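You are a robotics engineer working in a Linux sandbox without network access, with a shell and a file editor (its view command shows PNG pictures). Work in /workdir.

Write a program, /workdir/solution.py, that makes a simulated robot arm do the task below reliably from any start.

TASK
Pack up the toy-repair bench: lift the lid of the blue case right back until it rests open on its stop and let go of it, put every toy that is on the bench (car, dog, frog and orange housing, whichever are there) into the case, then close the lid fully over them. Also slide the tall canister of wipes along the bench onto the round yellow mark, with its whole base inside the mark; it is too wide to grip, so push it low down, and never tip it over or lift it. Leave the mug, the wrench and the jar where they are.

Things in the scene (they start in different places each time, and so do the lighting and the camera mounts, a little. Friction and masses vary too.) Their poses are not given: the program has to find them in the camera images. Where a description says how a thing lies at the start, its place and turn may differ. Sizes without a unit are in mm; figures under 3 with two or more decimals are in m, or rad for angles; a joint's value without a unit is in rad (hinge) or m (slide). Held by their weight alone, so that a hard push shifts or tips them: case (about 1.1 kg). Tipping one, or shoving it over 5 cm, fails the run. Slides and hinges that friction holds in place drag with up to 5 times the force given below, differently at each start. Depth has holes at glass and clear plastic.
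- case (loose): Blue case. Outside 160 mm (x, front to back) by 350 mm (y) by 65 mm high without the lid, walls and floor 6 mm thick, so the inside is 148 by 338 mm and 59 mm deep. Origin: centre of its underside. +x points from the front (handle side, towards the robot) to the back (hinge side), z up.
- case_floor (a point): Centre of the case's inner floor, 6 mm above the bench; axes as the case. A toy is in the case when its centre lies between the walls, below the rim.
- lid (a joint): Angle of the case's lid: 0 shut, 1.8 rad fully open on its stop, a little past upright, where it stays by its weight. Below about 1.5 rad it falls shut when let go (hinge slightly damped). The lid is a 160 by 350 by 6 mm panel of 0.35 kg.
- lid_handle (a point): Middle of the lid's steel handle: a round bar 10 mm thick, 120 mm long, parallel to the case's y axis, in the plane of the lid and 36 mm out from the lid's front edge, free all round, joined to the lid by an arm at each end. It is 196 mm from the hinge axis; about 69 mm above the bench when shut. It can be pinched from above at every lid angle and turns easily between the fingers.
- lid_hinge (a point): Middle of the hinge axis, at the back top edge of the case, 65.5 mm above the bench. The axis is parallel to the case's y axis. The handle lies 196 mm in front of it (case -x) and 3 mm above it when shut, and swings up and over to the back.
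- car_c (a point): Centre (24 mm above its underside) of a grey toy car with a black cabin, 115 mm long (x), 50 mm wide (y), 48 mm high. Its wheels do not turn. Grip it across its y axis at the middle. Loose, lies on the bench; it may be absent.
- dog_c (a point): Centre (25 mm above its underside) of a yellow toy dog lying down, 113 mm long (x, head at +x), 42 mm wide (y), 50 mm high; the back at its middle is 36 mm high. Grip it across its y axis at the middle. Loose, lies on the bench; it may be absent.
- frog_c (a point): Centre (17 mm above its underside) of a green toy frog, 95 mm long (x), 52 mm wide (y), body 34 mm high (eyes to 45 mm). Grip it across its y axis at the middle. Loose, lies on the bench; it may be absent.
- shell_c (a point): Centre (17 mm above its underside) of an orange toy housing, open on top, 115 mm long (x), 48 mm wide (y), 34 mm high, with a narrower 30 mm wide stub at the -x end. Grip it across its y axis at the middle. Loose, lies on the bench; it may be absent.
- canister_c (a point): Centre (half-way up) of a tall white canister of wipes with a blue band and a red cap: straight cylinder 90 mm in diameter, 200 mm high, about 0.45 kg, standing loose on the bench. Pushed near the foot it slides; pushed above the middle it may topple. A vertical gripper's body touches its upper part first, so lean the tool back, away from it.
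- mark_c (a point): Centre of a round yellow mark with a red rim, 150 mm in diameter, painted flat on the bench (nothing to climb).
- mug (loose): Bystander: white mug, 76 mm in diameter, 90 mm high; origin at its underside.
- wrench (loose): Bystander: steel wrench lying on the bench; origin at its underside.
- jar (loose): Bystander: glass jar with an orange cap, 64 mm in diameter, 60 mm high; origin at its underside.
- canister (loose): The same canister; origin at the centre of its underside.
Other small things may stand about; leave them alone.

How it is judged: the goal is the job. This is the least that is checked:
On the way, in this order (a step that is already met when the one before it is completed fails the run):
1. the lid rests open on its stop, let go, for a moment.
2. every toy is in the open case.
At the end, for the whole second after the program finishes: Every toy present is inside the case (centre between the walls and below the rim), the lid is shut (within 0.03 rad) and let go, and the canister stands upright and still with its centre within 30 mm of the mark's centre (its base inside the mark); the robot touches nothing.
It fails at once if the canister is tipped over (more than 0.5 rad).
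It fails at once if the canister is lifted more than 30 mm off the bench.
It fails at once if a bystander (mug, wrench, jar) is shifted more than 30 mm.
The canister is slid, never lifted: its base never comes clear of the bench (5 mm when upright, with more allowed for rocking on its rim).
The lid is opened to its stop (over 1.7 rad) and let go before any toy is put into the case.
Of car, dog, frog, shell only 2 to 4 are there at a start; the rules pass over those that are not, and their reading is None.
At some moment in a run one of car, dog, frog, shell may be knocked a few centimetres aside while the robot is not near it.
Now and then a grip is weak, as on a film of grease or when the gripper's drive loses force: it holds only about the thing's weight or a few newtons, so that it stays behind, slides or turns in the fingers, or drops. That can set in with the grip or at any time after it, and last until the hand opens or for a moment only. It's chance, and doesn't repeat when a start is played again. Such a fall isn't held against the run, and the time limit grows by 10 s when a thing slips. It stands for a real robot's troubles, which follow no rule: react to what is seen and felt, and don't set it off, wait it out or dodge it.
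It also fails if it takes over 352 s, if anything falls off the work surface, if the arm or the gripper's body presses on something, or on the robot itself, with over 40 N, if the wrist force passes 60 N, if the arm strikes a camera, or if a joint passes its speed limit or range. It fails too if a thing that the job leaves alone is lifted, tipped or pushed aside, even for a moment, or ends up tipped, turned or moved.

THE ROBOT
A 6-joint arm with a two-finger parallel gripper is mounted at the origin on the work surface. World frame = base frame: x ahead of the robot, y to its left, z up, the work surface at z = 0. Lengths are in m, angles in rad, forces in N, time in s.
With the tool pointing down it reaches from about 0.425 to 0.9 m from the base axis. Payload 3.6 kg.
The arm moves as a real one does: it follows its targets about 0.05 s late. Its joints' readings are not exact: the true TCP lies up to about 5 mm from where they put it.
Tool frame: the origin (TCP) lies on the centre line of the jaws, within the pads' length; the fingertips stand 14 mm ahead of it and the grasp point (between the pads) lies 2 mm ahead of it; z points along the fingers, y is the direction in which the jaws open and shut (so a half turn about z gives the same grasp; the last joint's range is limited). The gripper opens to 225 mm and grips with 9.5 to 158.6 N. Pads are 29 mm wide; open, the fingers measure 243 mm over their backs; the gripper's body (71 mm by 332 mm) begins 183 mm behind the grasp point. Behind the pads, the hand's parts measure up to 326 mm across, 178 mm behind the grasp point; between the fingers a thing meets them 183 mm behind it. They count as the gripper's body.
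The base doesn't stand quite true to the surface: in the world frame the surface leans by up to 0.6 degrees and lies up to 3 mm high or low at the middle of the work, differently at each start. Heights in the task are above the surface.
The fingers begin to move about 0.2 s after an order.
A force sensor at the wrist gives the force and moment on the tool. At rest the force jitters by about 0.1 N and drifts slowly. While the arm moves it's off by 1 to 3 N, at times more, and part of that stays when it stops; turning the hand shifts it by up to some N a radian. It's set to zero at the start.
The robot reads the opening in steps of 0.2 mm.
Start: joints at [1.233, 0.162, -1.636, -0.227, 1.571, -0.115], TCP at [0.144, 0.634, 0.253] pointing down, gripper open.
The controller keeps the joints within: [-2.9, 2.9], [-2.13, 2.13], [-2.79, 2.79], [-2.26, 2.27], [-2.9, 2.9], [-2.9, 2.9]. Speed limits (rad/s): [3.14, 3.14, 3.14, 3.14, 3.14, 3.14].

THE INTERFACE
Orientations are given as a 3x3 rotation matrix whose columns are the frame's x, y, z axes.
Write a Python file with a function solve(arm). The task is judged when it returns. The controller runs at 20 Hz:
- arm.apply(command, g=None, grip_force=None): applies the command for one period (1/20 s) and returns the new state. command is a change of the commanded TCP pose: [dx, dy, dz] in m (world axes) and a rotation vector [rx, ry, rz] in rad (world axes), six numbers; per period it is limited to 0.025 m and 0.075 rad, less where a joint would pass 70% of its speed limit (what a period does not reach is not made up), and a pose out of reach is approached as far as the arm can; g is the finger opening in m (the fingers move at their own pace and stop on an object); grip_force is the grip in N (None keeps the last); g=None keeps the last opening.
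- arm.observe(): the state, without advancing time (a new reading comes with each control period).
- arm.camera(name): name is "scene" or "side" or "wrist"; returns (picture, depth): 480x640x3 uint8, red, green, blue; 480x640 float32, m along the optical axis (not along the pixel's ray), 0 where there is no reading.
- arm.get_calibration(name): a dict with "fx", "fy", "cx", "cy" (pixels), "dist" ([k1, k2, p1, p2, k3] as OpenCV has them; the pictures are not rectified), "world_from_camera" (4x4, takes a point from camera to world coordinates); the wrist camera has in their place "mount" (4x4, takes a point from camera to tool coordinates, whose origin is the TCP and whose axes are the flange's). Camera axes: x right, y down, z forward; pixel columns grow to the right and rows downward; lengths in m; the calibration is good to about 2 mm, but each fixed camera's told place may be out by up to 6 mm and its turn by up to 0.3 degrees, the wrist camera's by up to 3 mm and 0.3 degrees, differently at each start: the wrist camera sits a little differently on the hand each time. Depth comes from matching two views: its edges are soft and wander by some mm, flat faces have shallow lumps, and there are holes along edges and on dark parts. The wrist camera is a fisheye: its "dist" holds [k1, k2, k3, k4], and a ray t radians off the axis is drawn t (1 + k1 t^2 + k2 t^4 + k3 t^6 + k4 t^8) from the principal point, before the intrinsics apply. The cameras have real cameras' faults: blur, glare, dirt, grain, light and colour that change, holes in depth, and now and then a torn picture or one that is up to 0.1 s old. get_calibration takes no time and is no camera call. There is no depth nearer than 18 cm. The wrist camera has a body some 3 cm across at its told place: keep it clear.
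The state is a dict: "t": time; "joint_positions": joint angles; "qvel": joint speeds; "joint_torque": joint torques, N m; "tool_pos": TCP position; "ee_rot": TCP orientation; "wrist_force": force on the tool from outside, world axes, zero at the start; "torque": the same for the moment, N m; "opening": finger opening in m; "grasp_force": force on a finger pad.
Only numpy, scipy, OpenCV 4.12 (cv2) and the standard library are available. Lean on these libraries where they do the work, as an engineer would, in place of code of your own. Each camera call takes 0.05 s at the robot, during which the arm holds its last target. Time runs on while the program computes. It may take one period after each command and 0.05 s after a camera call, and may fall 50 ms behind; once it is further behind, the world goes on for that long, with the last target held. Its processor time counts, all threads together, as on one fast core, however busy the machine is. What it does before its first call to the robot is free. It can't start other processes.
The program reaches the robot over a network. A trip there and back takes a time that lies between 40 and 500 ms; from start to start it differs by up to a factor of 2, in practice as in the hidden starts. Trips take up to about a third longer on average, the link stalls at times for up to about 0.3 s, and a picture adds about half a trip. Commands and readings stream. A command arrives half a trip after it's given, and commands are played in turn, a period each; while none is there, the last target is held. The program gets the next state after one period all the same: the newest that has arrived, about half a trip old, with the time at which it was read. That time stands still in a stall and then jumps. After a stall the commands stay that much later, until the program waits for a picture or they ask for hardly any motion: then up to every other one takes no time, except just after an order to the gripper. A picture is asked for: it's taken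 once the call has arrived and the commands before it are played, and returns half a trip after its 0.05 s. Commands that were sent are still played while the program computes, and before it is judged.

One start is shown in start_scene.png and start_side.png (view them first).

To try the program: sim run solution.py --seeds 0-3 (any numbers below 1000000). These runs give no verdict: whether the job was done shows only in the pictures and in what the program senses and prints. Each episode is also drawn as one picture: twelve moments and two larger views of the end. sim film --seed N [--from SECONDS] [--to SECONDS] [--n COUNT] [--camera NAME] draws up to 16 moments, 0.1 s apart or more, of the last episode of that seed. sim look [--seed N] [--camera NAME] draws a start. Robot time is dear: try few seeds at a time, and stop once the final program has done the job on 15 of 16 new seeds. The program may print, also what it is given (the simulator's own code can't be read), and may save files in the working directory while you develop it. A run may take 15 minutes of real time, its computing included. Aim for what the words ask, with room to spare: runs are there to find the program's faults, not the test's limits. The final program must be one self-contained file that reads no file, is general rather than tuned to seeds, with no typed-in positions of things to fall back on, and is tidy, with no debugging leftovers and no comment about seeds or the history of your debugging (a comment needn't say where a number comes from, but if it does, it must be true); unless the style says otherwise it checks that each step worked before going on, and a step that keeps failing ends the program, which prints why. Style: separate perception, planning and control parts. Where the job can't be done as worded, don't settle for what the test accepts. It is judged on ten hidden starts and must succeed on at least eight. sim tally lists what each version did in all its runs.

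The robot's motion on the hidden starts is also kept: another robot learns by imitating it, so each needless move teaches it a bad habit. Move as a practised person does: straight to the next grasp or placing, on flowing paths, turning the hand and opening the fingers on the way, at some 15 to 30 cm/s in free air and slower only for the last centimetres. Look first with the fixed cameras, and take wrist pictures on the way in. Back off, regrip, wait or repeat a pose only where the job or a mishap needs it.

View /workdir/start_scene.png

View /workdir/start_side.png

```bash
cd /workdir; ls -la; sim --help; sim run --help; sim look --help; sim film --help; nproc; python3 -c "import cv2,scipy,numpy;print(cv2.__version__,scipy.__version__,numpy.__version__)"; python3 -c "import matplotlib"
```

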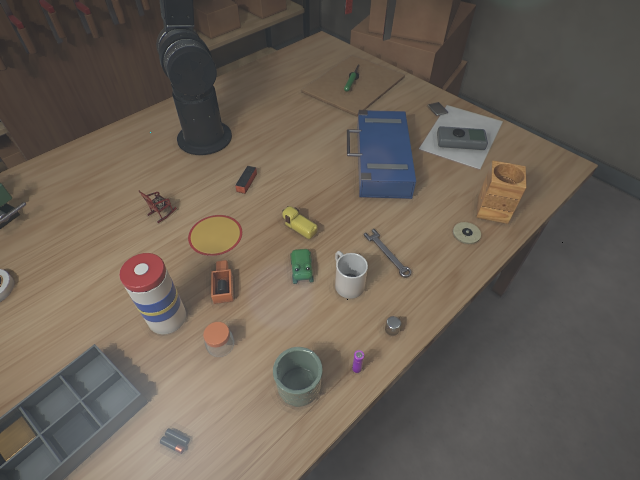

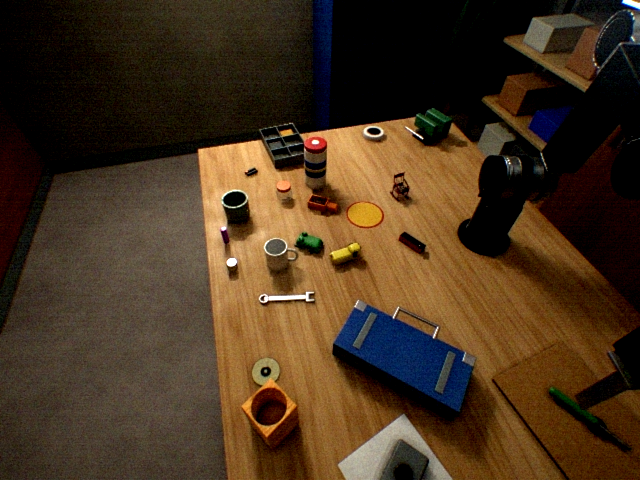

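```text
total 792
drwxr-xr-x  3 agent agent   4096 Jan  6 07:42 .
drwxr-xr-x 23 root  root    4096 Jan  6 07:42 ..
drwxr-xr-x  2 agent agent   4096 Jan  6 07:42 pics
-rw-r--r--  1 agent agent 317316 Jan  1  1970 start_scene.png
-rw-r--r--  1 agent agent 478203 Jan  1  1970 start_side.png
usage: sim [-h] {run,look,film,tally} ...

positional arguments:
  {run,look,film,tally}

options:
  -h, --help            show this help message and exit
usage: sim run [-h] [--seeds SEEDS] [--film] program

positional arguments:
  program

options:
  -h, --help     show this help message and exit
  --seeds SEEDS
  --film
usage: sim look [-h] [--seed SEED] [--camera CAMERA]

options:
  -h, --help       show this help message and exit
  --seed SEED
  --camera CAMERA
usage: sim film [-h] [--seed SEED] [--from START] [--to STOP] [--n N]
                [--camera CAMERA]

options:
  -h, --help       show this help message and exit
  --seed SEED
  --from START
  --to STOP
  --n N
  --camera CAMERA
4
4.12.0 1.16.1 2.3.5
Traceback (most recent call last):
  File "<string>", line 1, in <module>
    import matplotlib
ModuleNotFoundError: No module named 'matplotlib'
```

```bash
cd /workdir; mkdir -p data; cat > grab.py <<'E'
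import numpy as np, pickle, os, time
def solve(arm):
    d={}
    s=arm.observe(); print(s)
    for n in ("scene","side","wrist"):
        d[n]=[arm.camera(n) for _ in range(2)]
        d[n+'_cal']=arm.get_calibration(n)
        print(n,d[n+'_cal'],arm.observe()['t'])
    d['s']=arm.observe()
    k=len(os.listdir('data'))
    pickle.dump(d,open('data/g%d.pkl'%k,'wb'))
    print('saved',k)
E
time sim run grab.py --seeds 0; ls data pics
```

```text
seed 0: ran (3.13 s)
  peaks (forces smoothed over 0.04 s; joint_speed as a share of its limit): {'wrist_N': 0.27, 'joint_speed': 0.0}
  printed:
    {'t': 0.0, 'joint_positions': array([ 1.23268277,  0.16183491, -1.63627684, -0.22641909,  1.57080207,
           -0.11534595]), 'qvel': array([ 0.00171214, -0.00137523, -0.00408887, -0.00168061, -0.00325421,
           -0.00036332]), 'joint_torque': array([-2.48121239e-02, -5.99480200e+01,  4.06754130e+01, -1.10622088e+01,
           -2.67160701e-02,  1.80644404e-02]), 'tool_pos': array([0.14353692, 0.63369675, 0.25204687]), 'ee_rot': array([[ 2.20929546e-01,  9.75289723e-01, -3.02735250e-04],
           [ 9.75289364e-01, -2.20929727e-01, -8.43678493e-04],
           [-8.89714180e-04, -1.08860963e-04, -9.99999598e-01]]), 'wrist_force': array([0., 0., 0.]), 'torque': array([-3.74850963e-05, -5.27427280e-04,  3.19046247e-04]), 'grasp_force': 0.0, 'opening': 0.224913}
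    scene {'fx': 434.675, 'fy': 434.675, 'cx': 320.8, 'cy': 240.535, 'dist': array([0., 0., 0., 0., 0.]), 'world_from_camera': array([[ 0.68457864,  0.55531082, -0.47220967,  1.1585936 ],
           [ 0.72891634, -0.51639198,  0.44946668, -0.5559861 ],
           [ 0.00574843, -0.65189663, -0.75828605,  0.93049106],
           [ 0.        ,  0.        ,  0.        ,  1.        ]])} 0.55
    side {'fx': 350.0733333333333, 'fy': 350.0733333333333, 'cx': 318.3, 'cy': 240.21333333333334, 'dist': array([0., 0., 0., 0., 0.]), 'world_from_camera': array([[-0.96682313,  0.18407496, -0.17711423,  0.84647183],
           [ 0.25489763,  0.74063289, -0.62168329,  0.6405616 ],
           [ 0.0167403 , -0.64620378, -0.76298128,  0.95624812],
           [ 0.        ,  0.        ,  0.        ,  1.        ]])} 1.15
    wrist {'fx': 237.05, 'fy': 237.6, 'cx': 319.5, 'cy': 239.5, 'dist': array([0.3497, 0.0012, 0.    , 0.    ]), 'mount': array([[ 5.80425907e-05, -9.78697272e-01, -2.05308662e-01,
             8.39202292e-02],
           [ 9.99999837e-01,  1.73242389e-04, -5.43129899e-04,
            -3.65464507e-03],
           [ 5.67127913e-04, -2.05308597e-01,  9.78697123e-01,
            -2.79320927e-01],
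           [ 0.00000000e+00,  0.00000000e+00,  0.00000000e+00,
             1.00000000e+00]])} 1.7417
    saved 0
1 run
data:
g0.pkl

pics:

real	0m8.543s
user	0m0.042s
sys	0m0.004s
```

```bash
cd /workdir; sim run grab.py --seeds 1-11 | grep -E "seed|saved|[0-9]$" | cut -c1-60|grep -E "seed|saved"; ls data pics; sim tally
cat > mont.py <<'E'
import pickle,cv2,numpy as np
for n in ('scene','side','wrist'):
  for h in (0,1):
    ims=[pickle.load(open(f'data/g{k}.pkl','rb'))[n][0][0][:,:,::-1] for k in range(6*h,6*h+6)]
    cv2.imwrite(f'pics/m_{n}{h}.png',np.vstack([np.hstack(ims[:3]),np.hstack(ims[3:])]))
E
python3 mont.py
```

```text
seed 1: ran (3.43 s)
    saved 2
seed 2: ran (3.75 s)
    saved 4
seed 3: ran (2.98 s)
    saved 1
seed 4: ran (3.38 s)
    saved 3
seed 5: ran (3.41 s)
    saved 5
seed 6: ran (3.58 s)
    saved 7
seed 7: ran (3.18 s)
    saved 6
seed 8: ran (3.93 s)
    saved 8
seed 9: ran (3.14 s)
    saved 10
seed 10: ran (3.34 s)
    saved 11
seed 11: ran (3.17 s)
    saved 9
data:
g0.pkl
g1.pkl
g10.pkl
g11.pkl
g2.pkl
g3.pkl
g4.pkl
g5.pkl
g6.pkl
g7.pkl
g8.pkl
g9.pkl

pics:
version 1, grab.py: 12 runs, on seeds 0-11; peak wrist force 0 N, highest fall 0 mm, largest shift of a thing to be left alone 0 mm
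The program as it stands hasn't run.
```

View /workdir/pics/m_scene0.png

View /workdir/pics/m_scene1.png

View /workdir/pics/m_side0.png

View /workdir/pics/m_side1.png

View /workdir/pics/m_wrist0.png

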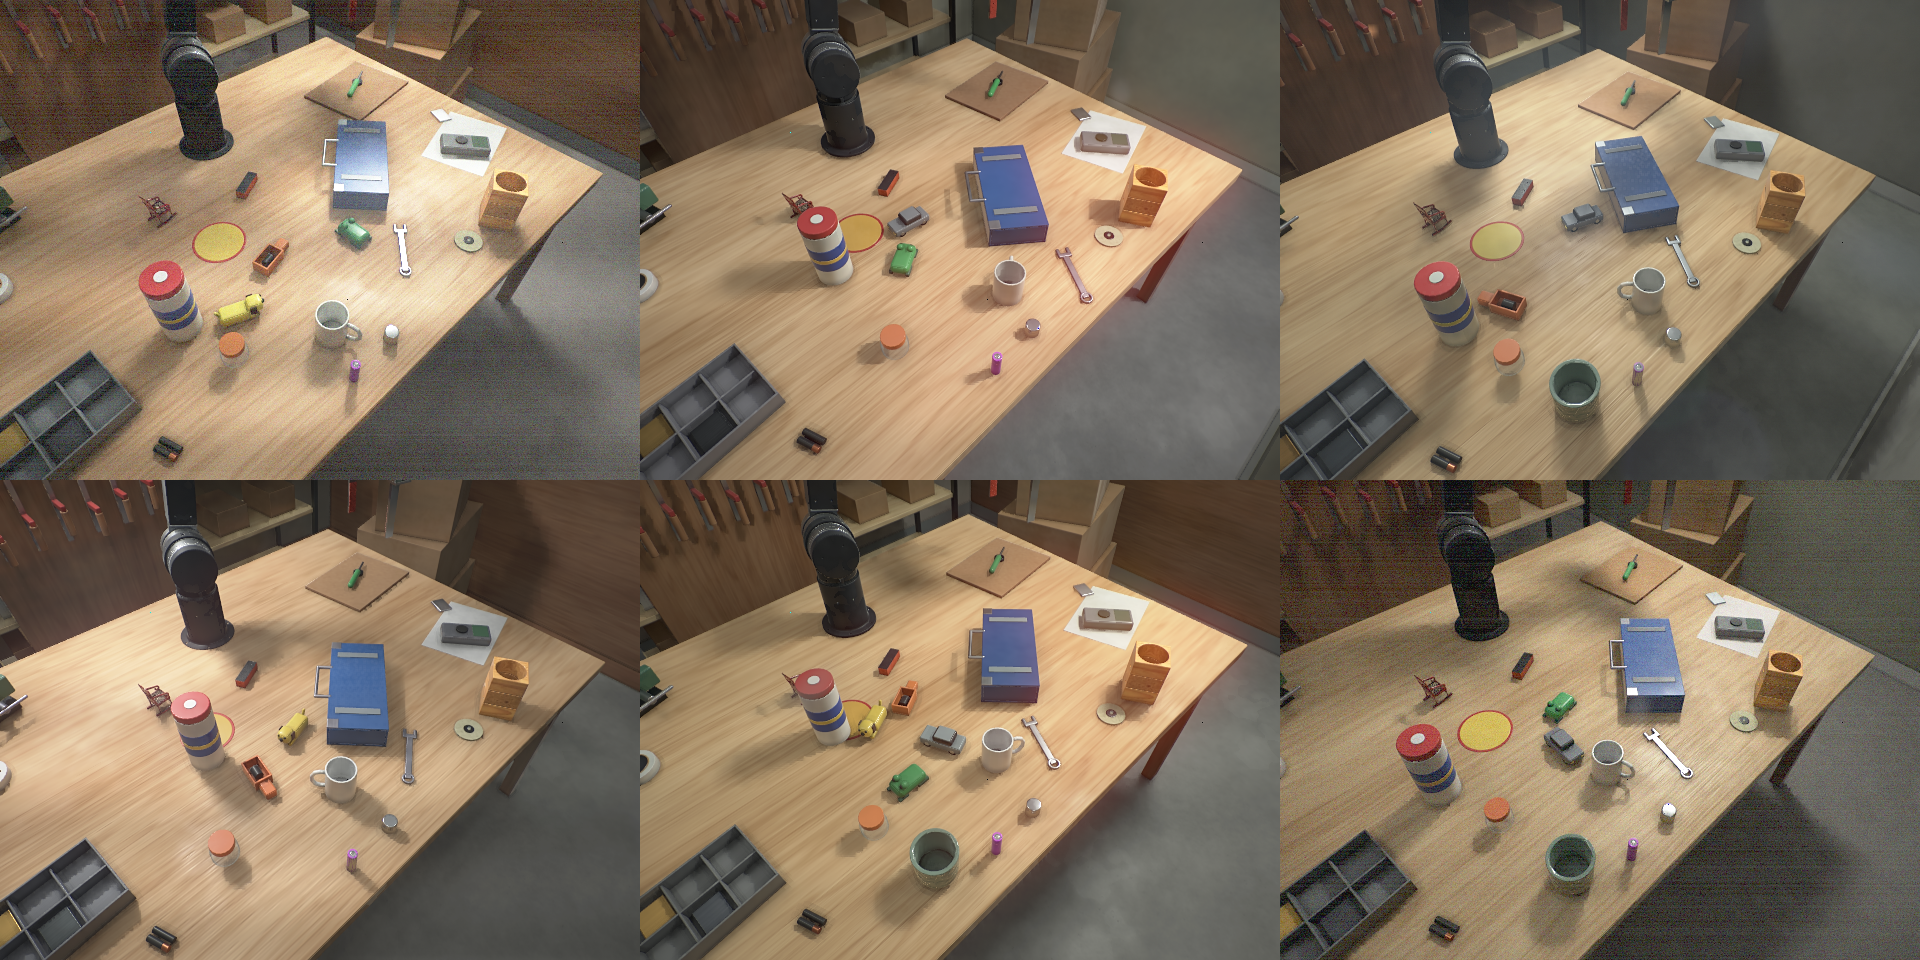

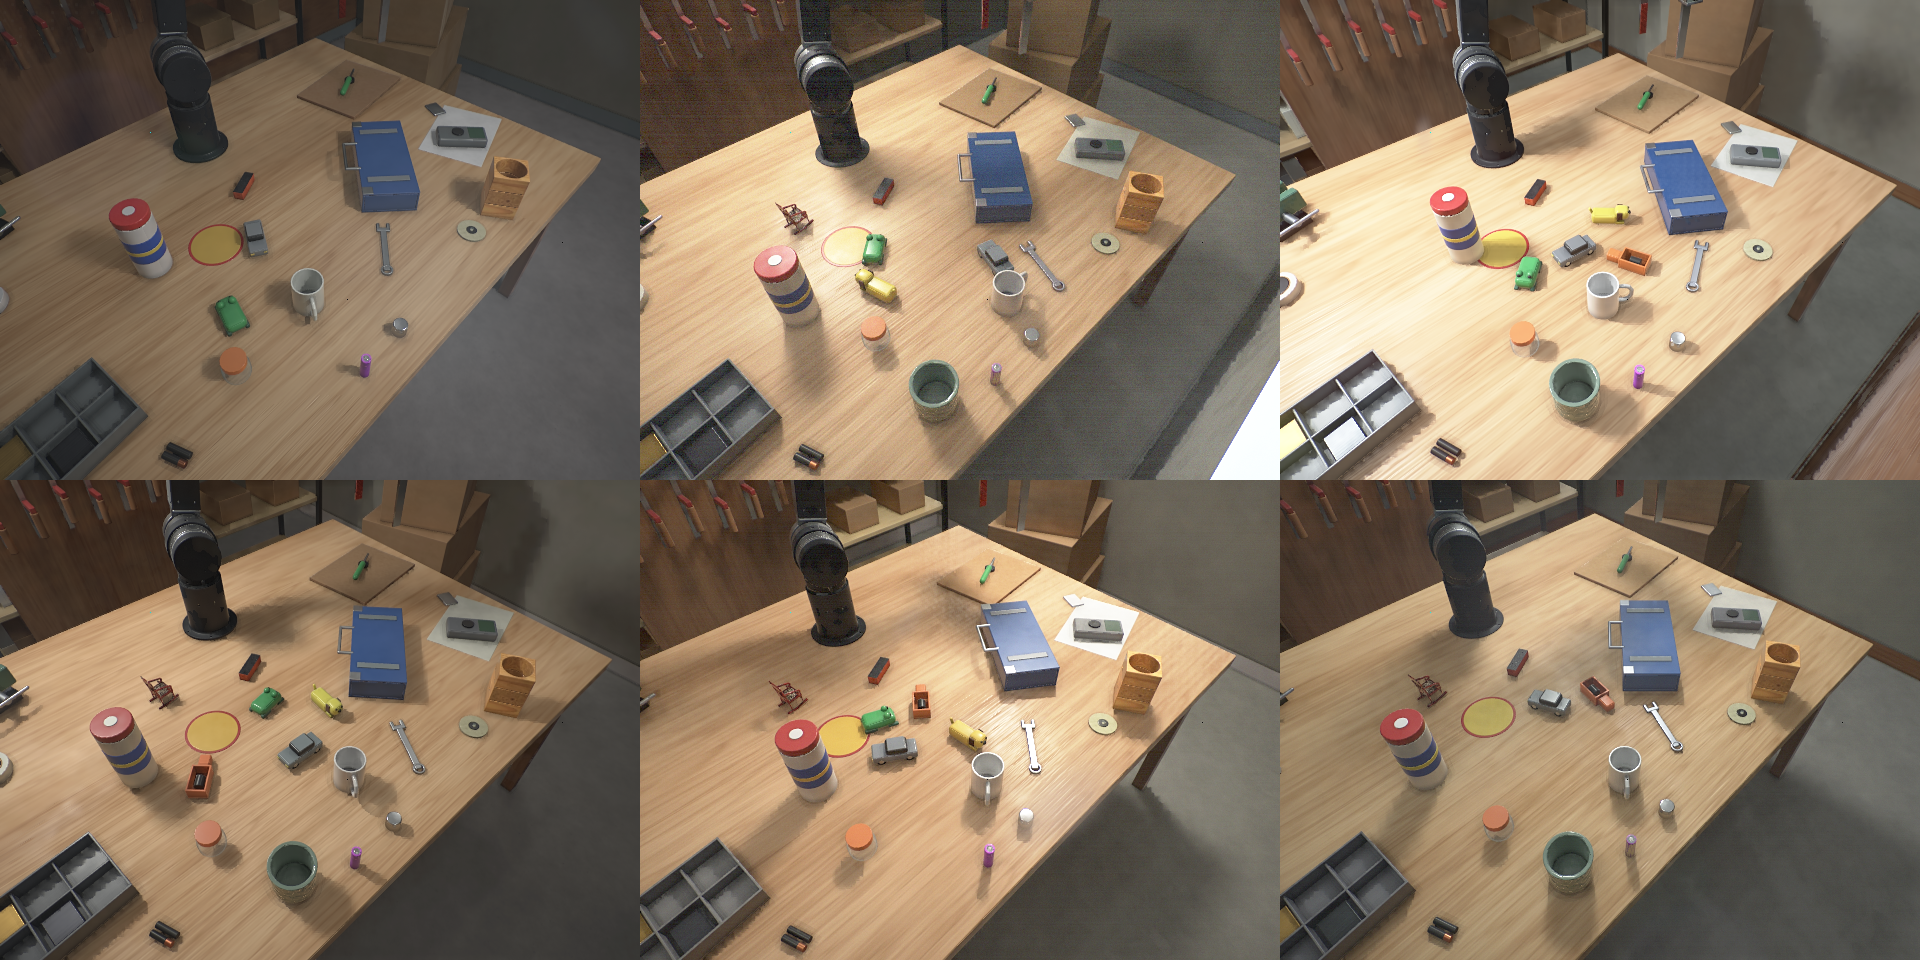

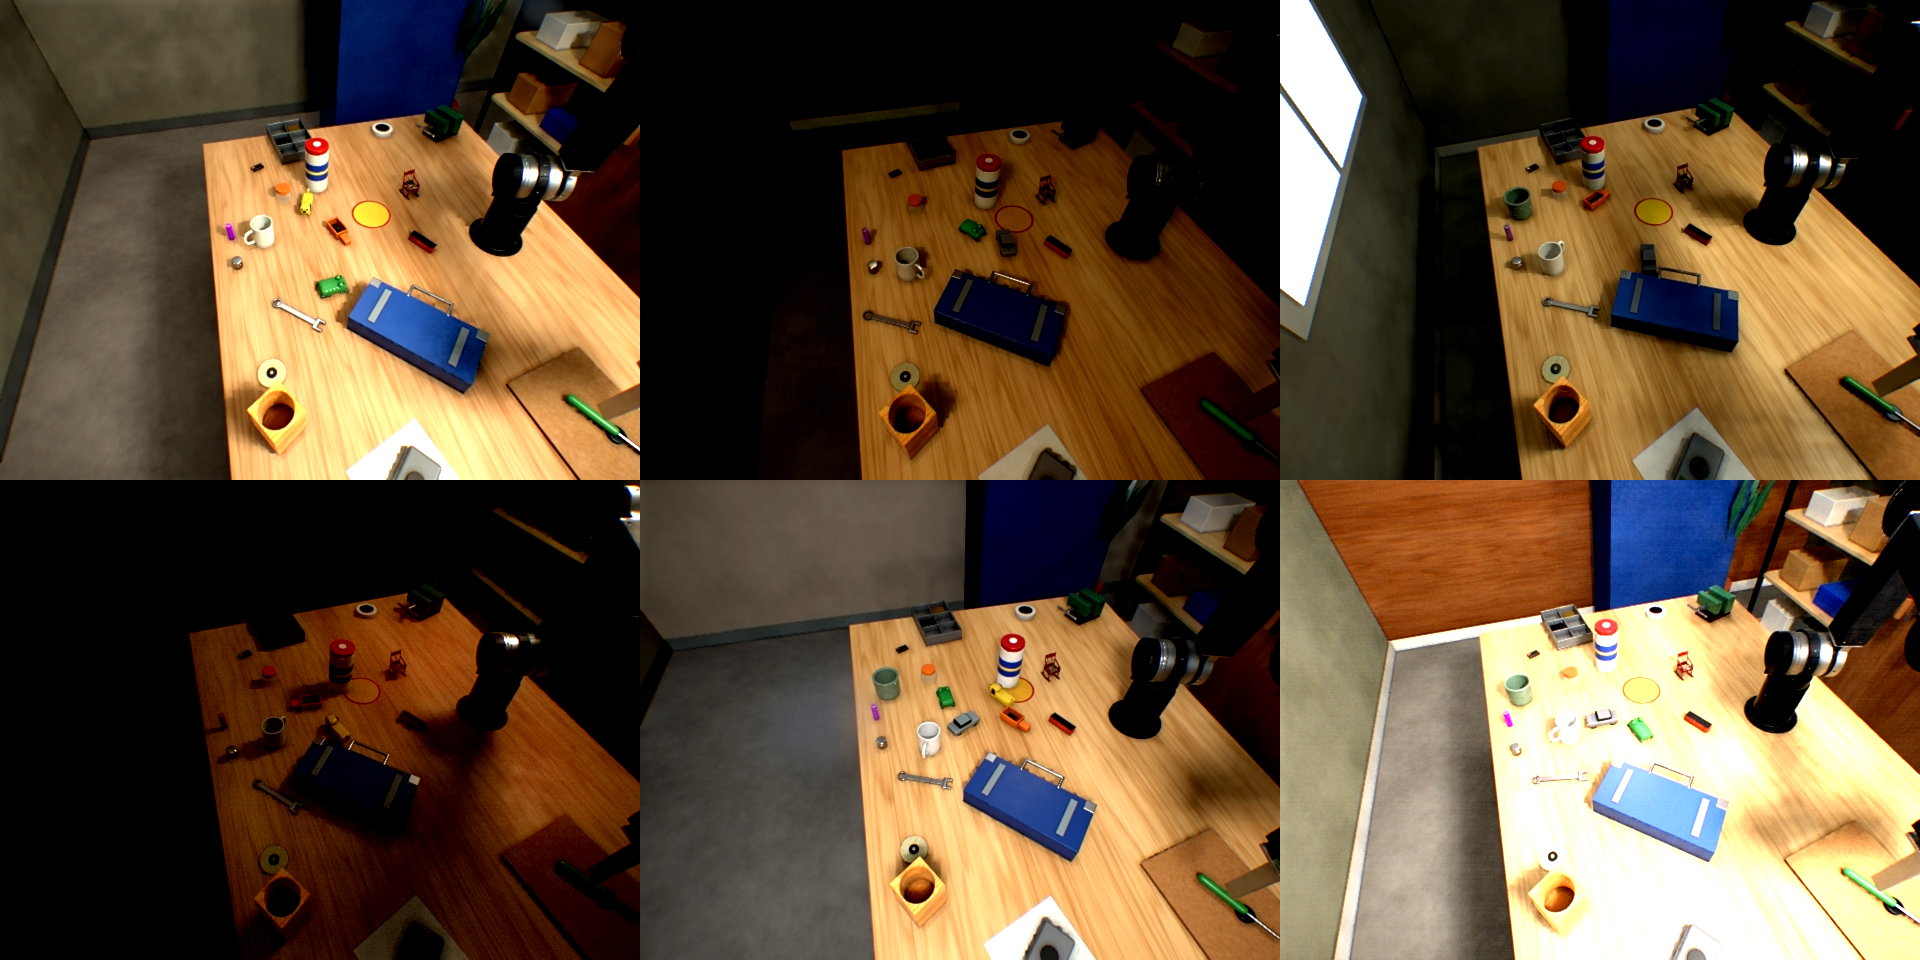

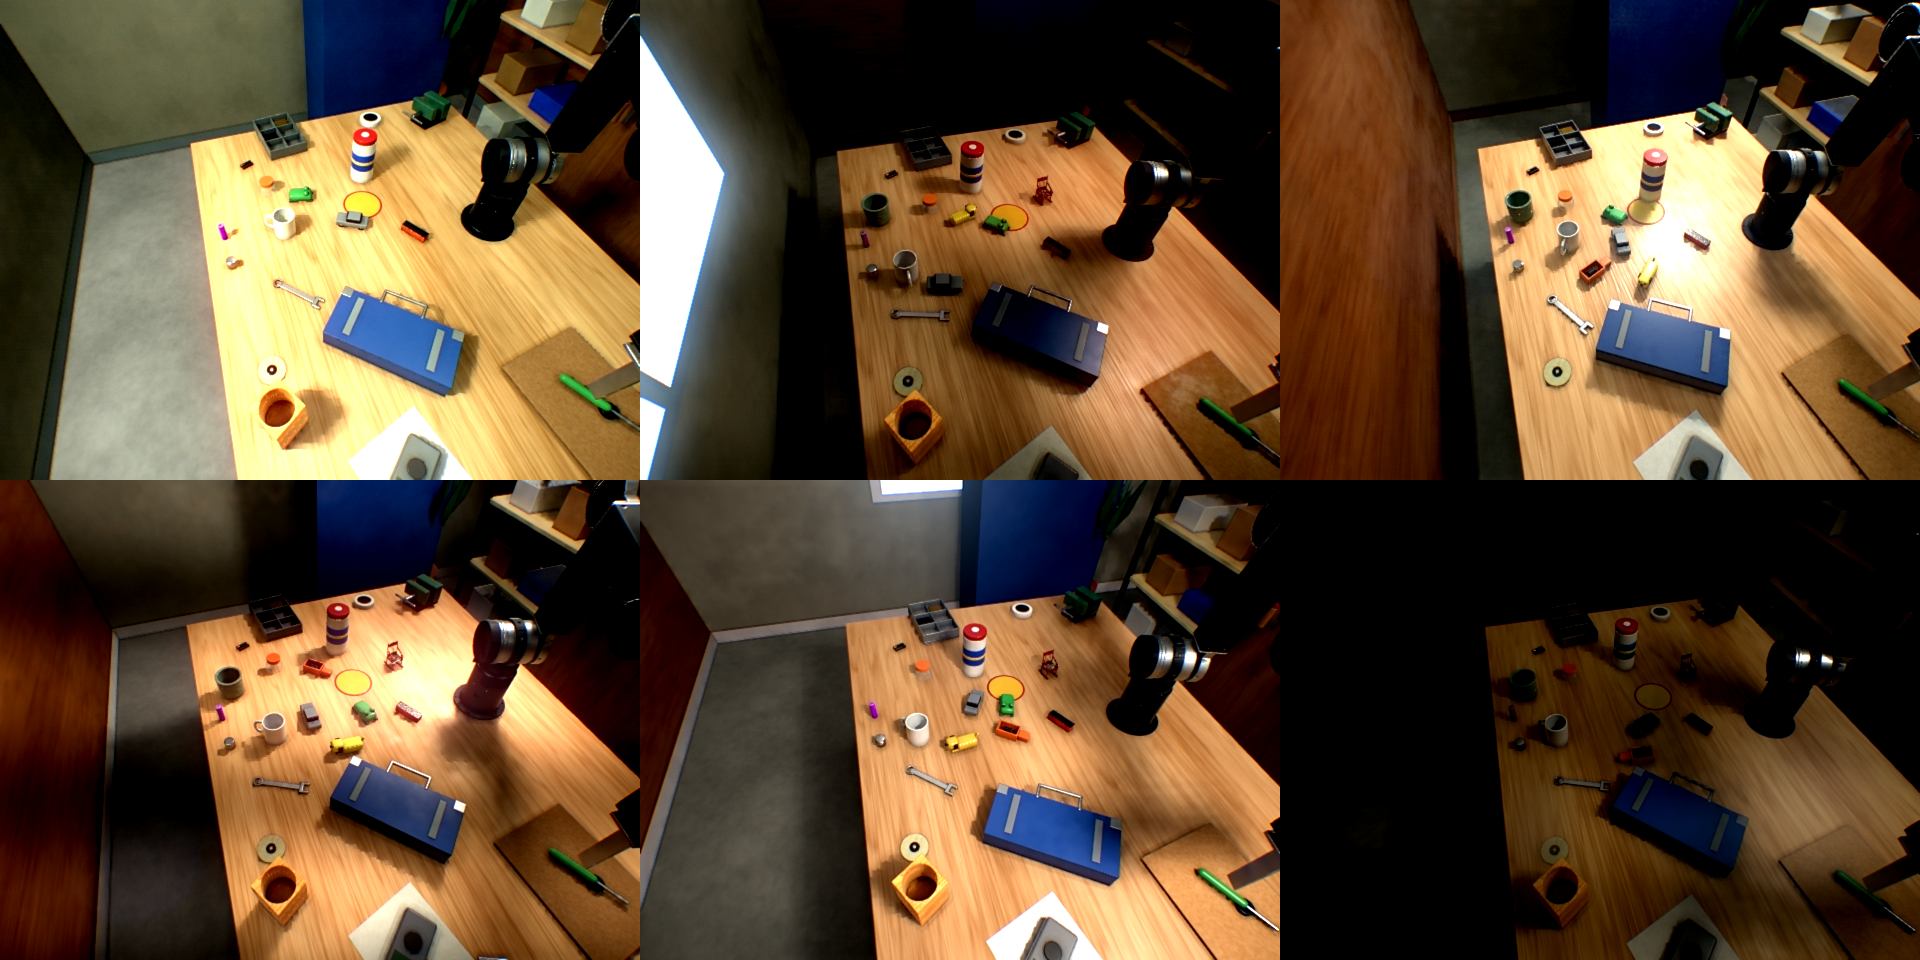

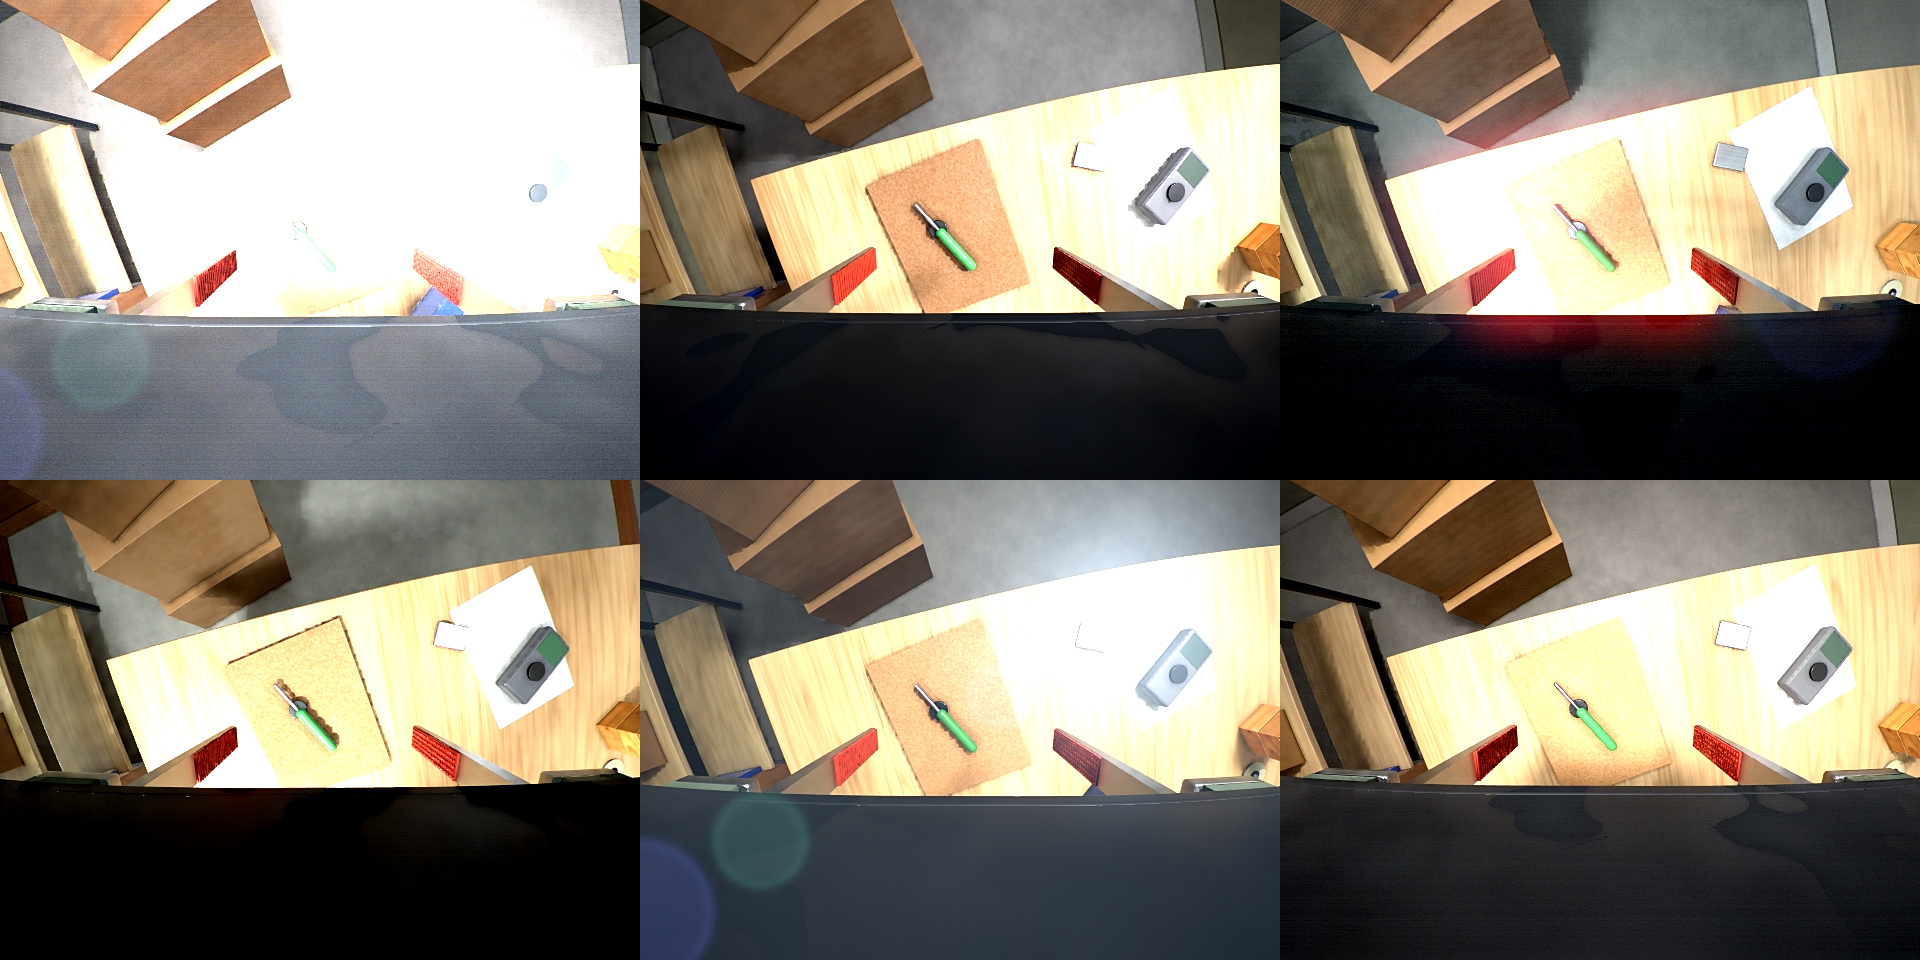

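```bash
cd /workdir; cat > top.py <<'E'
import pickle,cv2,numpy as np,sys
def cloud(dep,cal):
    v,u=np.mgrid[:480,:640]
    p=np.stack([(u-cal['cx'])/cal['fx']*dep,(v-cal['cy'])/cal['fy']*dep,dep],-1)
    T=cal['world_from_camera']
    return p@T[:3,:3].T+T[:3,3]
def plane(P):
    m=(P[:,0]>.25)&(P[:,0]<.9)&(abs(P[:,1])<.55)&(abs(P[:,2])<.025)
    Q=P[m];A=np.c_[Q[:,:2],np.ones(len(Q))];k=np.ones(len(Q),bool)
    for t in(.01,.006,.004,.004):
        c=np.linalg.lstsq(A[k],Q[k,2],rcond=None)[0];r=Q[:,2]-A@c;k=abs(r)<t
    return c,r[k].std(),k.mean()
def top(P,C,res=.002):
    H=np.full((450,650),-.02);I=np.zeros((450,650,3),np.uint8)
    o=np.argsort(P[:,2]);P=P[o];C=C[o]
    i=((1.0-P[:,0])/res).astype(int);j=((.7-P[:,1])/res).astype(int)
    m=(i>=0)&(i<450)&(j>=0)&(j<650)&(P[:,2]<.25)
    H[i[m],j[m]]=P[m,2];I[i[m],j[m]]=C[m][:,::-1]
    return cv2.applyColorMap(np.clip((H+.02)/.1*255,0,255).astype(np.uint8),cv2.COLORMAP_TURBO),I
if __name__=='__main__':
  rows=[]
  for k in range(12):
    d=pickle.load(open(f'data/g{k}.pkl','rb'));r=[]
    for n in('scene','side'):
        im,dep=d[n][0];P=cloud(dep,d[n+'_cal'])[dep>0];c,s,f=plane(P)
        d2=d[n][1][1];mm=(dep>0)&(d2>0)&(dep<1.5)
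        print(k,n,np.round(c,4),round(c@[.6,0,1],4),round(s,4),round(f,2),(dep>0).mean().round(2),np.median(abs(dep-d2)[mm]))
        P[:,2]-=P[:,:2]@c[:2]+c[2]
        h,i=top(P,im[dep>0]);r+=[h]+([i] if n=='scene' else [])
    rows.append(np.hstack(r))
  cv2.imwrite('pics/t.png',np.vstack([rows[i] for i in (4,3,7)]))
  d=pickle.load(open(f'data/g4.pkl','rb'))
  cv2.imwrite('pics/d.png',np.hstack([cv2.applyColorMap(np.clip(d[n][0][1]*s,0,255).astype(np.uint8),cv2.COLORMAP_TURBO) for n,s in(('scene',140),('side',140),('wrist',350))]))
E
python3 top.py
```

View /workdir/pics/t.png

View /workdir/pics/d.png

```text
0 scene [-0.0049  0.0096  0.0138] 0.0108 0.0019 0.86 0.95 0.0025538206
0 side [-0.0052  0.0086  0.003 ] -0.0001 0.002 0.82 0.91 0.0025146008
1 scene [ 0.0111  0.0011 -0.011 ] -0.0043 0.0019 0.84 0.95 0.0025323033
1 side [ 0.0111 -0.0026 -0.0079] -0.0012 0.002 0.83 0.85 0.0025724173
2 scene [-0.0075  0.0029  0.003 ] -0.0014 0.0019 0.84 0.95 0.0025621653
2 side [-0.0109 -0.0012  0.0058] -0.0008 0.002 0.81 0.88 0.0025273561
3 scene [-0.0083 -0.0003  0.0113] 0.0063 0.0019 0.86 0.95 0.0025388002
3 side [-0.0086  0.0009  0.0028] -0.0023 0.002 0.81 0.85 0.0025248826
4 scene [ 0.0012  0.0129 -0.0031] -0.0024 0.0019 0.82 0.95 0.0025730133
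4 side [ 0.0064  0.0087 -0.0085] -0.0046 0.002 0.78 0.91 0.0025452971
5 scene [-0.0018  0.0072  0.0032] 0.0021 0.0019 0.85 0.94 0.00251019
5 side [ 0.0013  0.011  -0.0018] -0.001 0.002 0.81 0.92 0.0025622249
6 scene [0.0019 0.0096 0.0031] 0.0043 0.0019 0.88 0.95 0.002502203
6 side [ 0.0056  0.0077 -0.0018] 0.0016 0.002 0.81 0.92 0.0024693012
7 scene [-0.0054  0.0024  0.0075] 0.0042 0.0019 0.85 0.94 0.002601862
7 side [-0.003   0.0008  0.0073] 0.0056 0.002 0.83 0.88 0.0024459958
8 scene [-0.0016 -0.0043 -0.0024] -0.0034 0.0019 0.83 0.95 0.0025697947
8 side [-0.0054 -0.0033  0.0039] 0.0007 0.002 0.79 0.9 0.002448082
9 scene [ 0.0005 -0.0034 -0.    ] 0.0002 0.0019 0.83 0.95 0.0025398731
9 side [ 0.0028 -0.002  -0.0018] -0.0001 0.002 0.79 0.89 0.0025846362
10 scene [-0.0052  0.0009  0.0013] -0.0019 0.0019 0.85 0.95 0.002514124
10 side [-0.0095  0.0011 -0.0015] -0.0072 0.002 0.78 0.91 0.0025258064
11 scene [-0.0042  0.0055  0.0053] 0.0028 0.0019 0.85 0.96 0.002519846
11 side [-0.0098  0.0078  0.0051] -0.0008 0.002 0.79 0.85 0.0025507808
```

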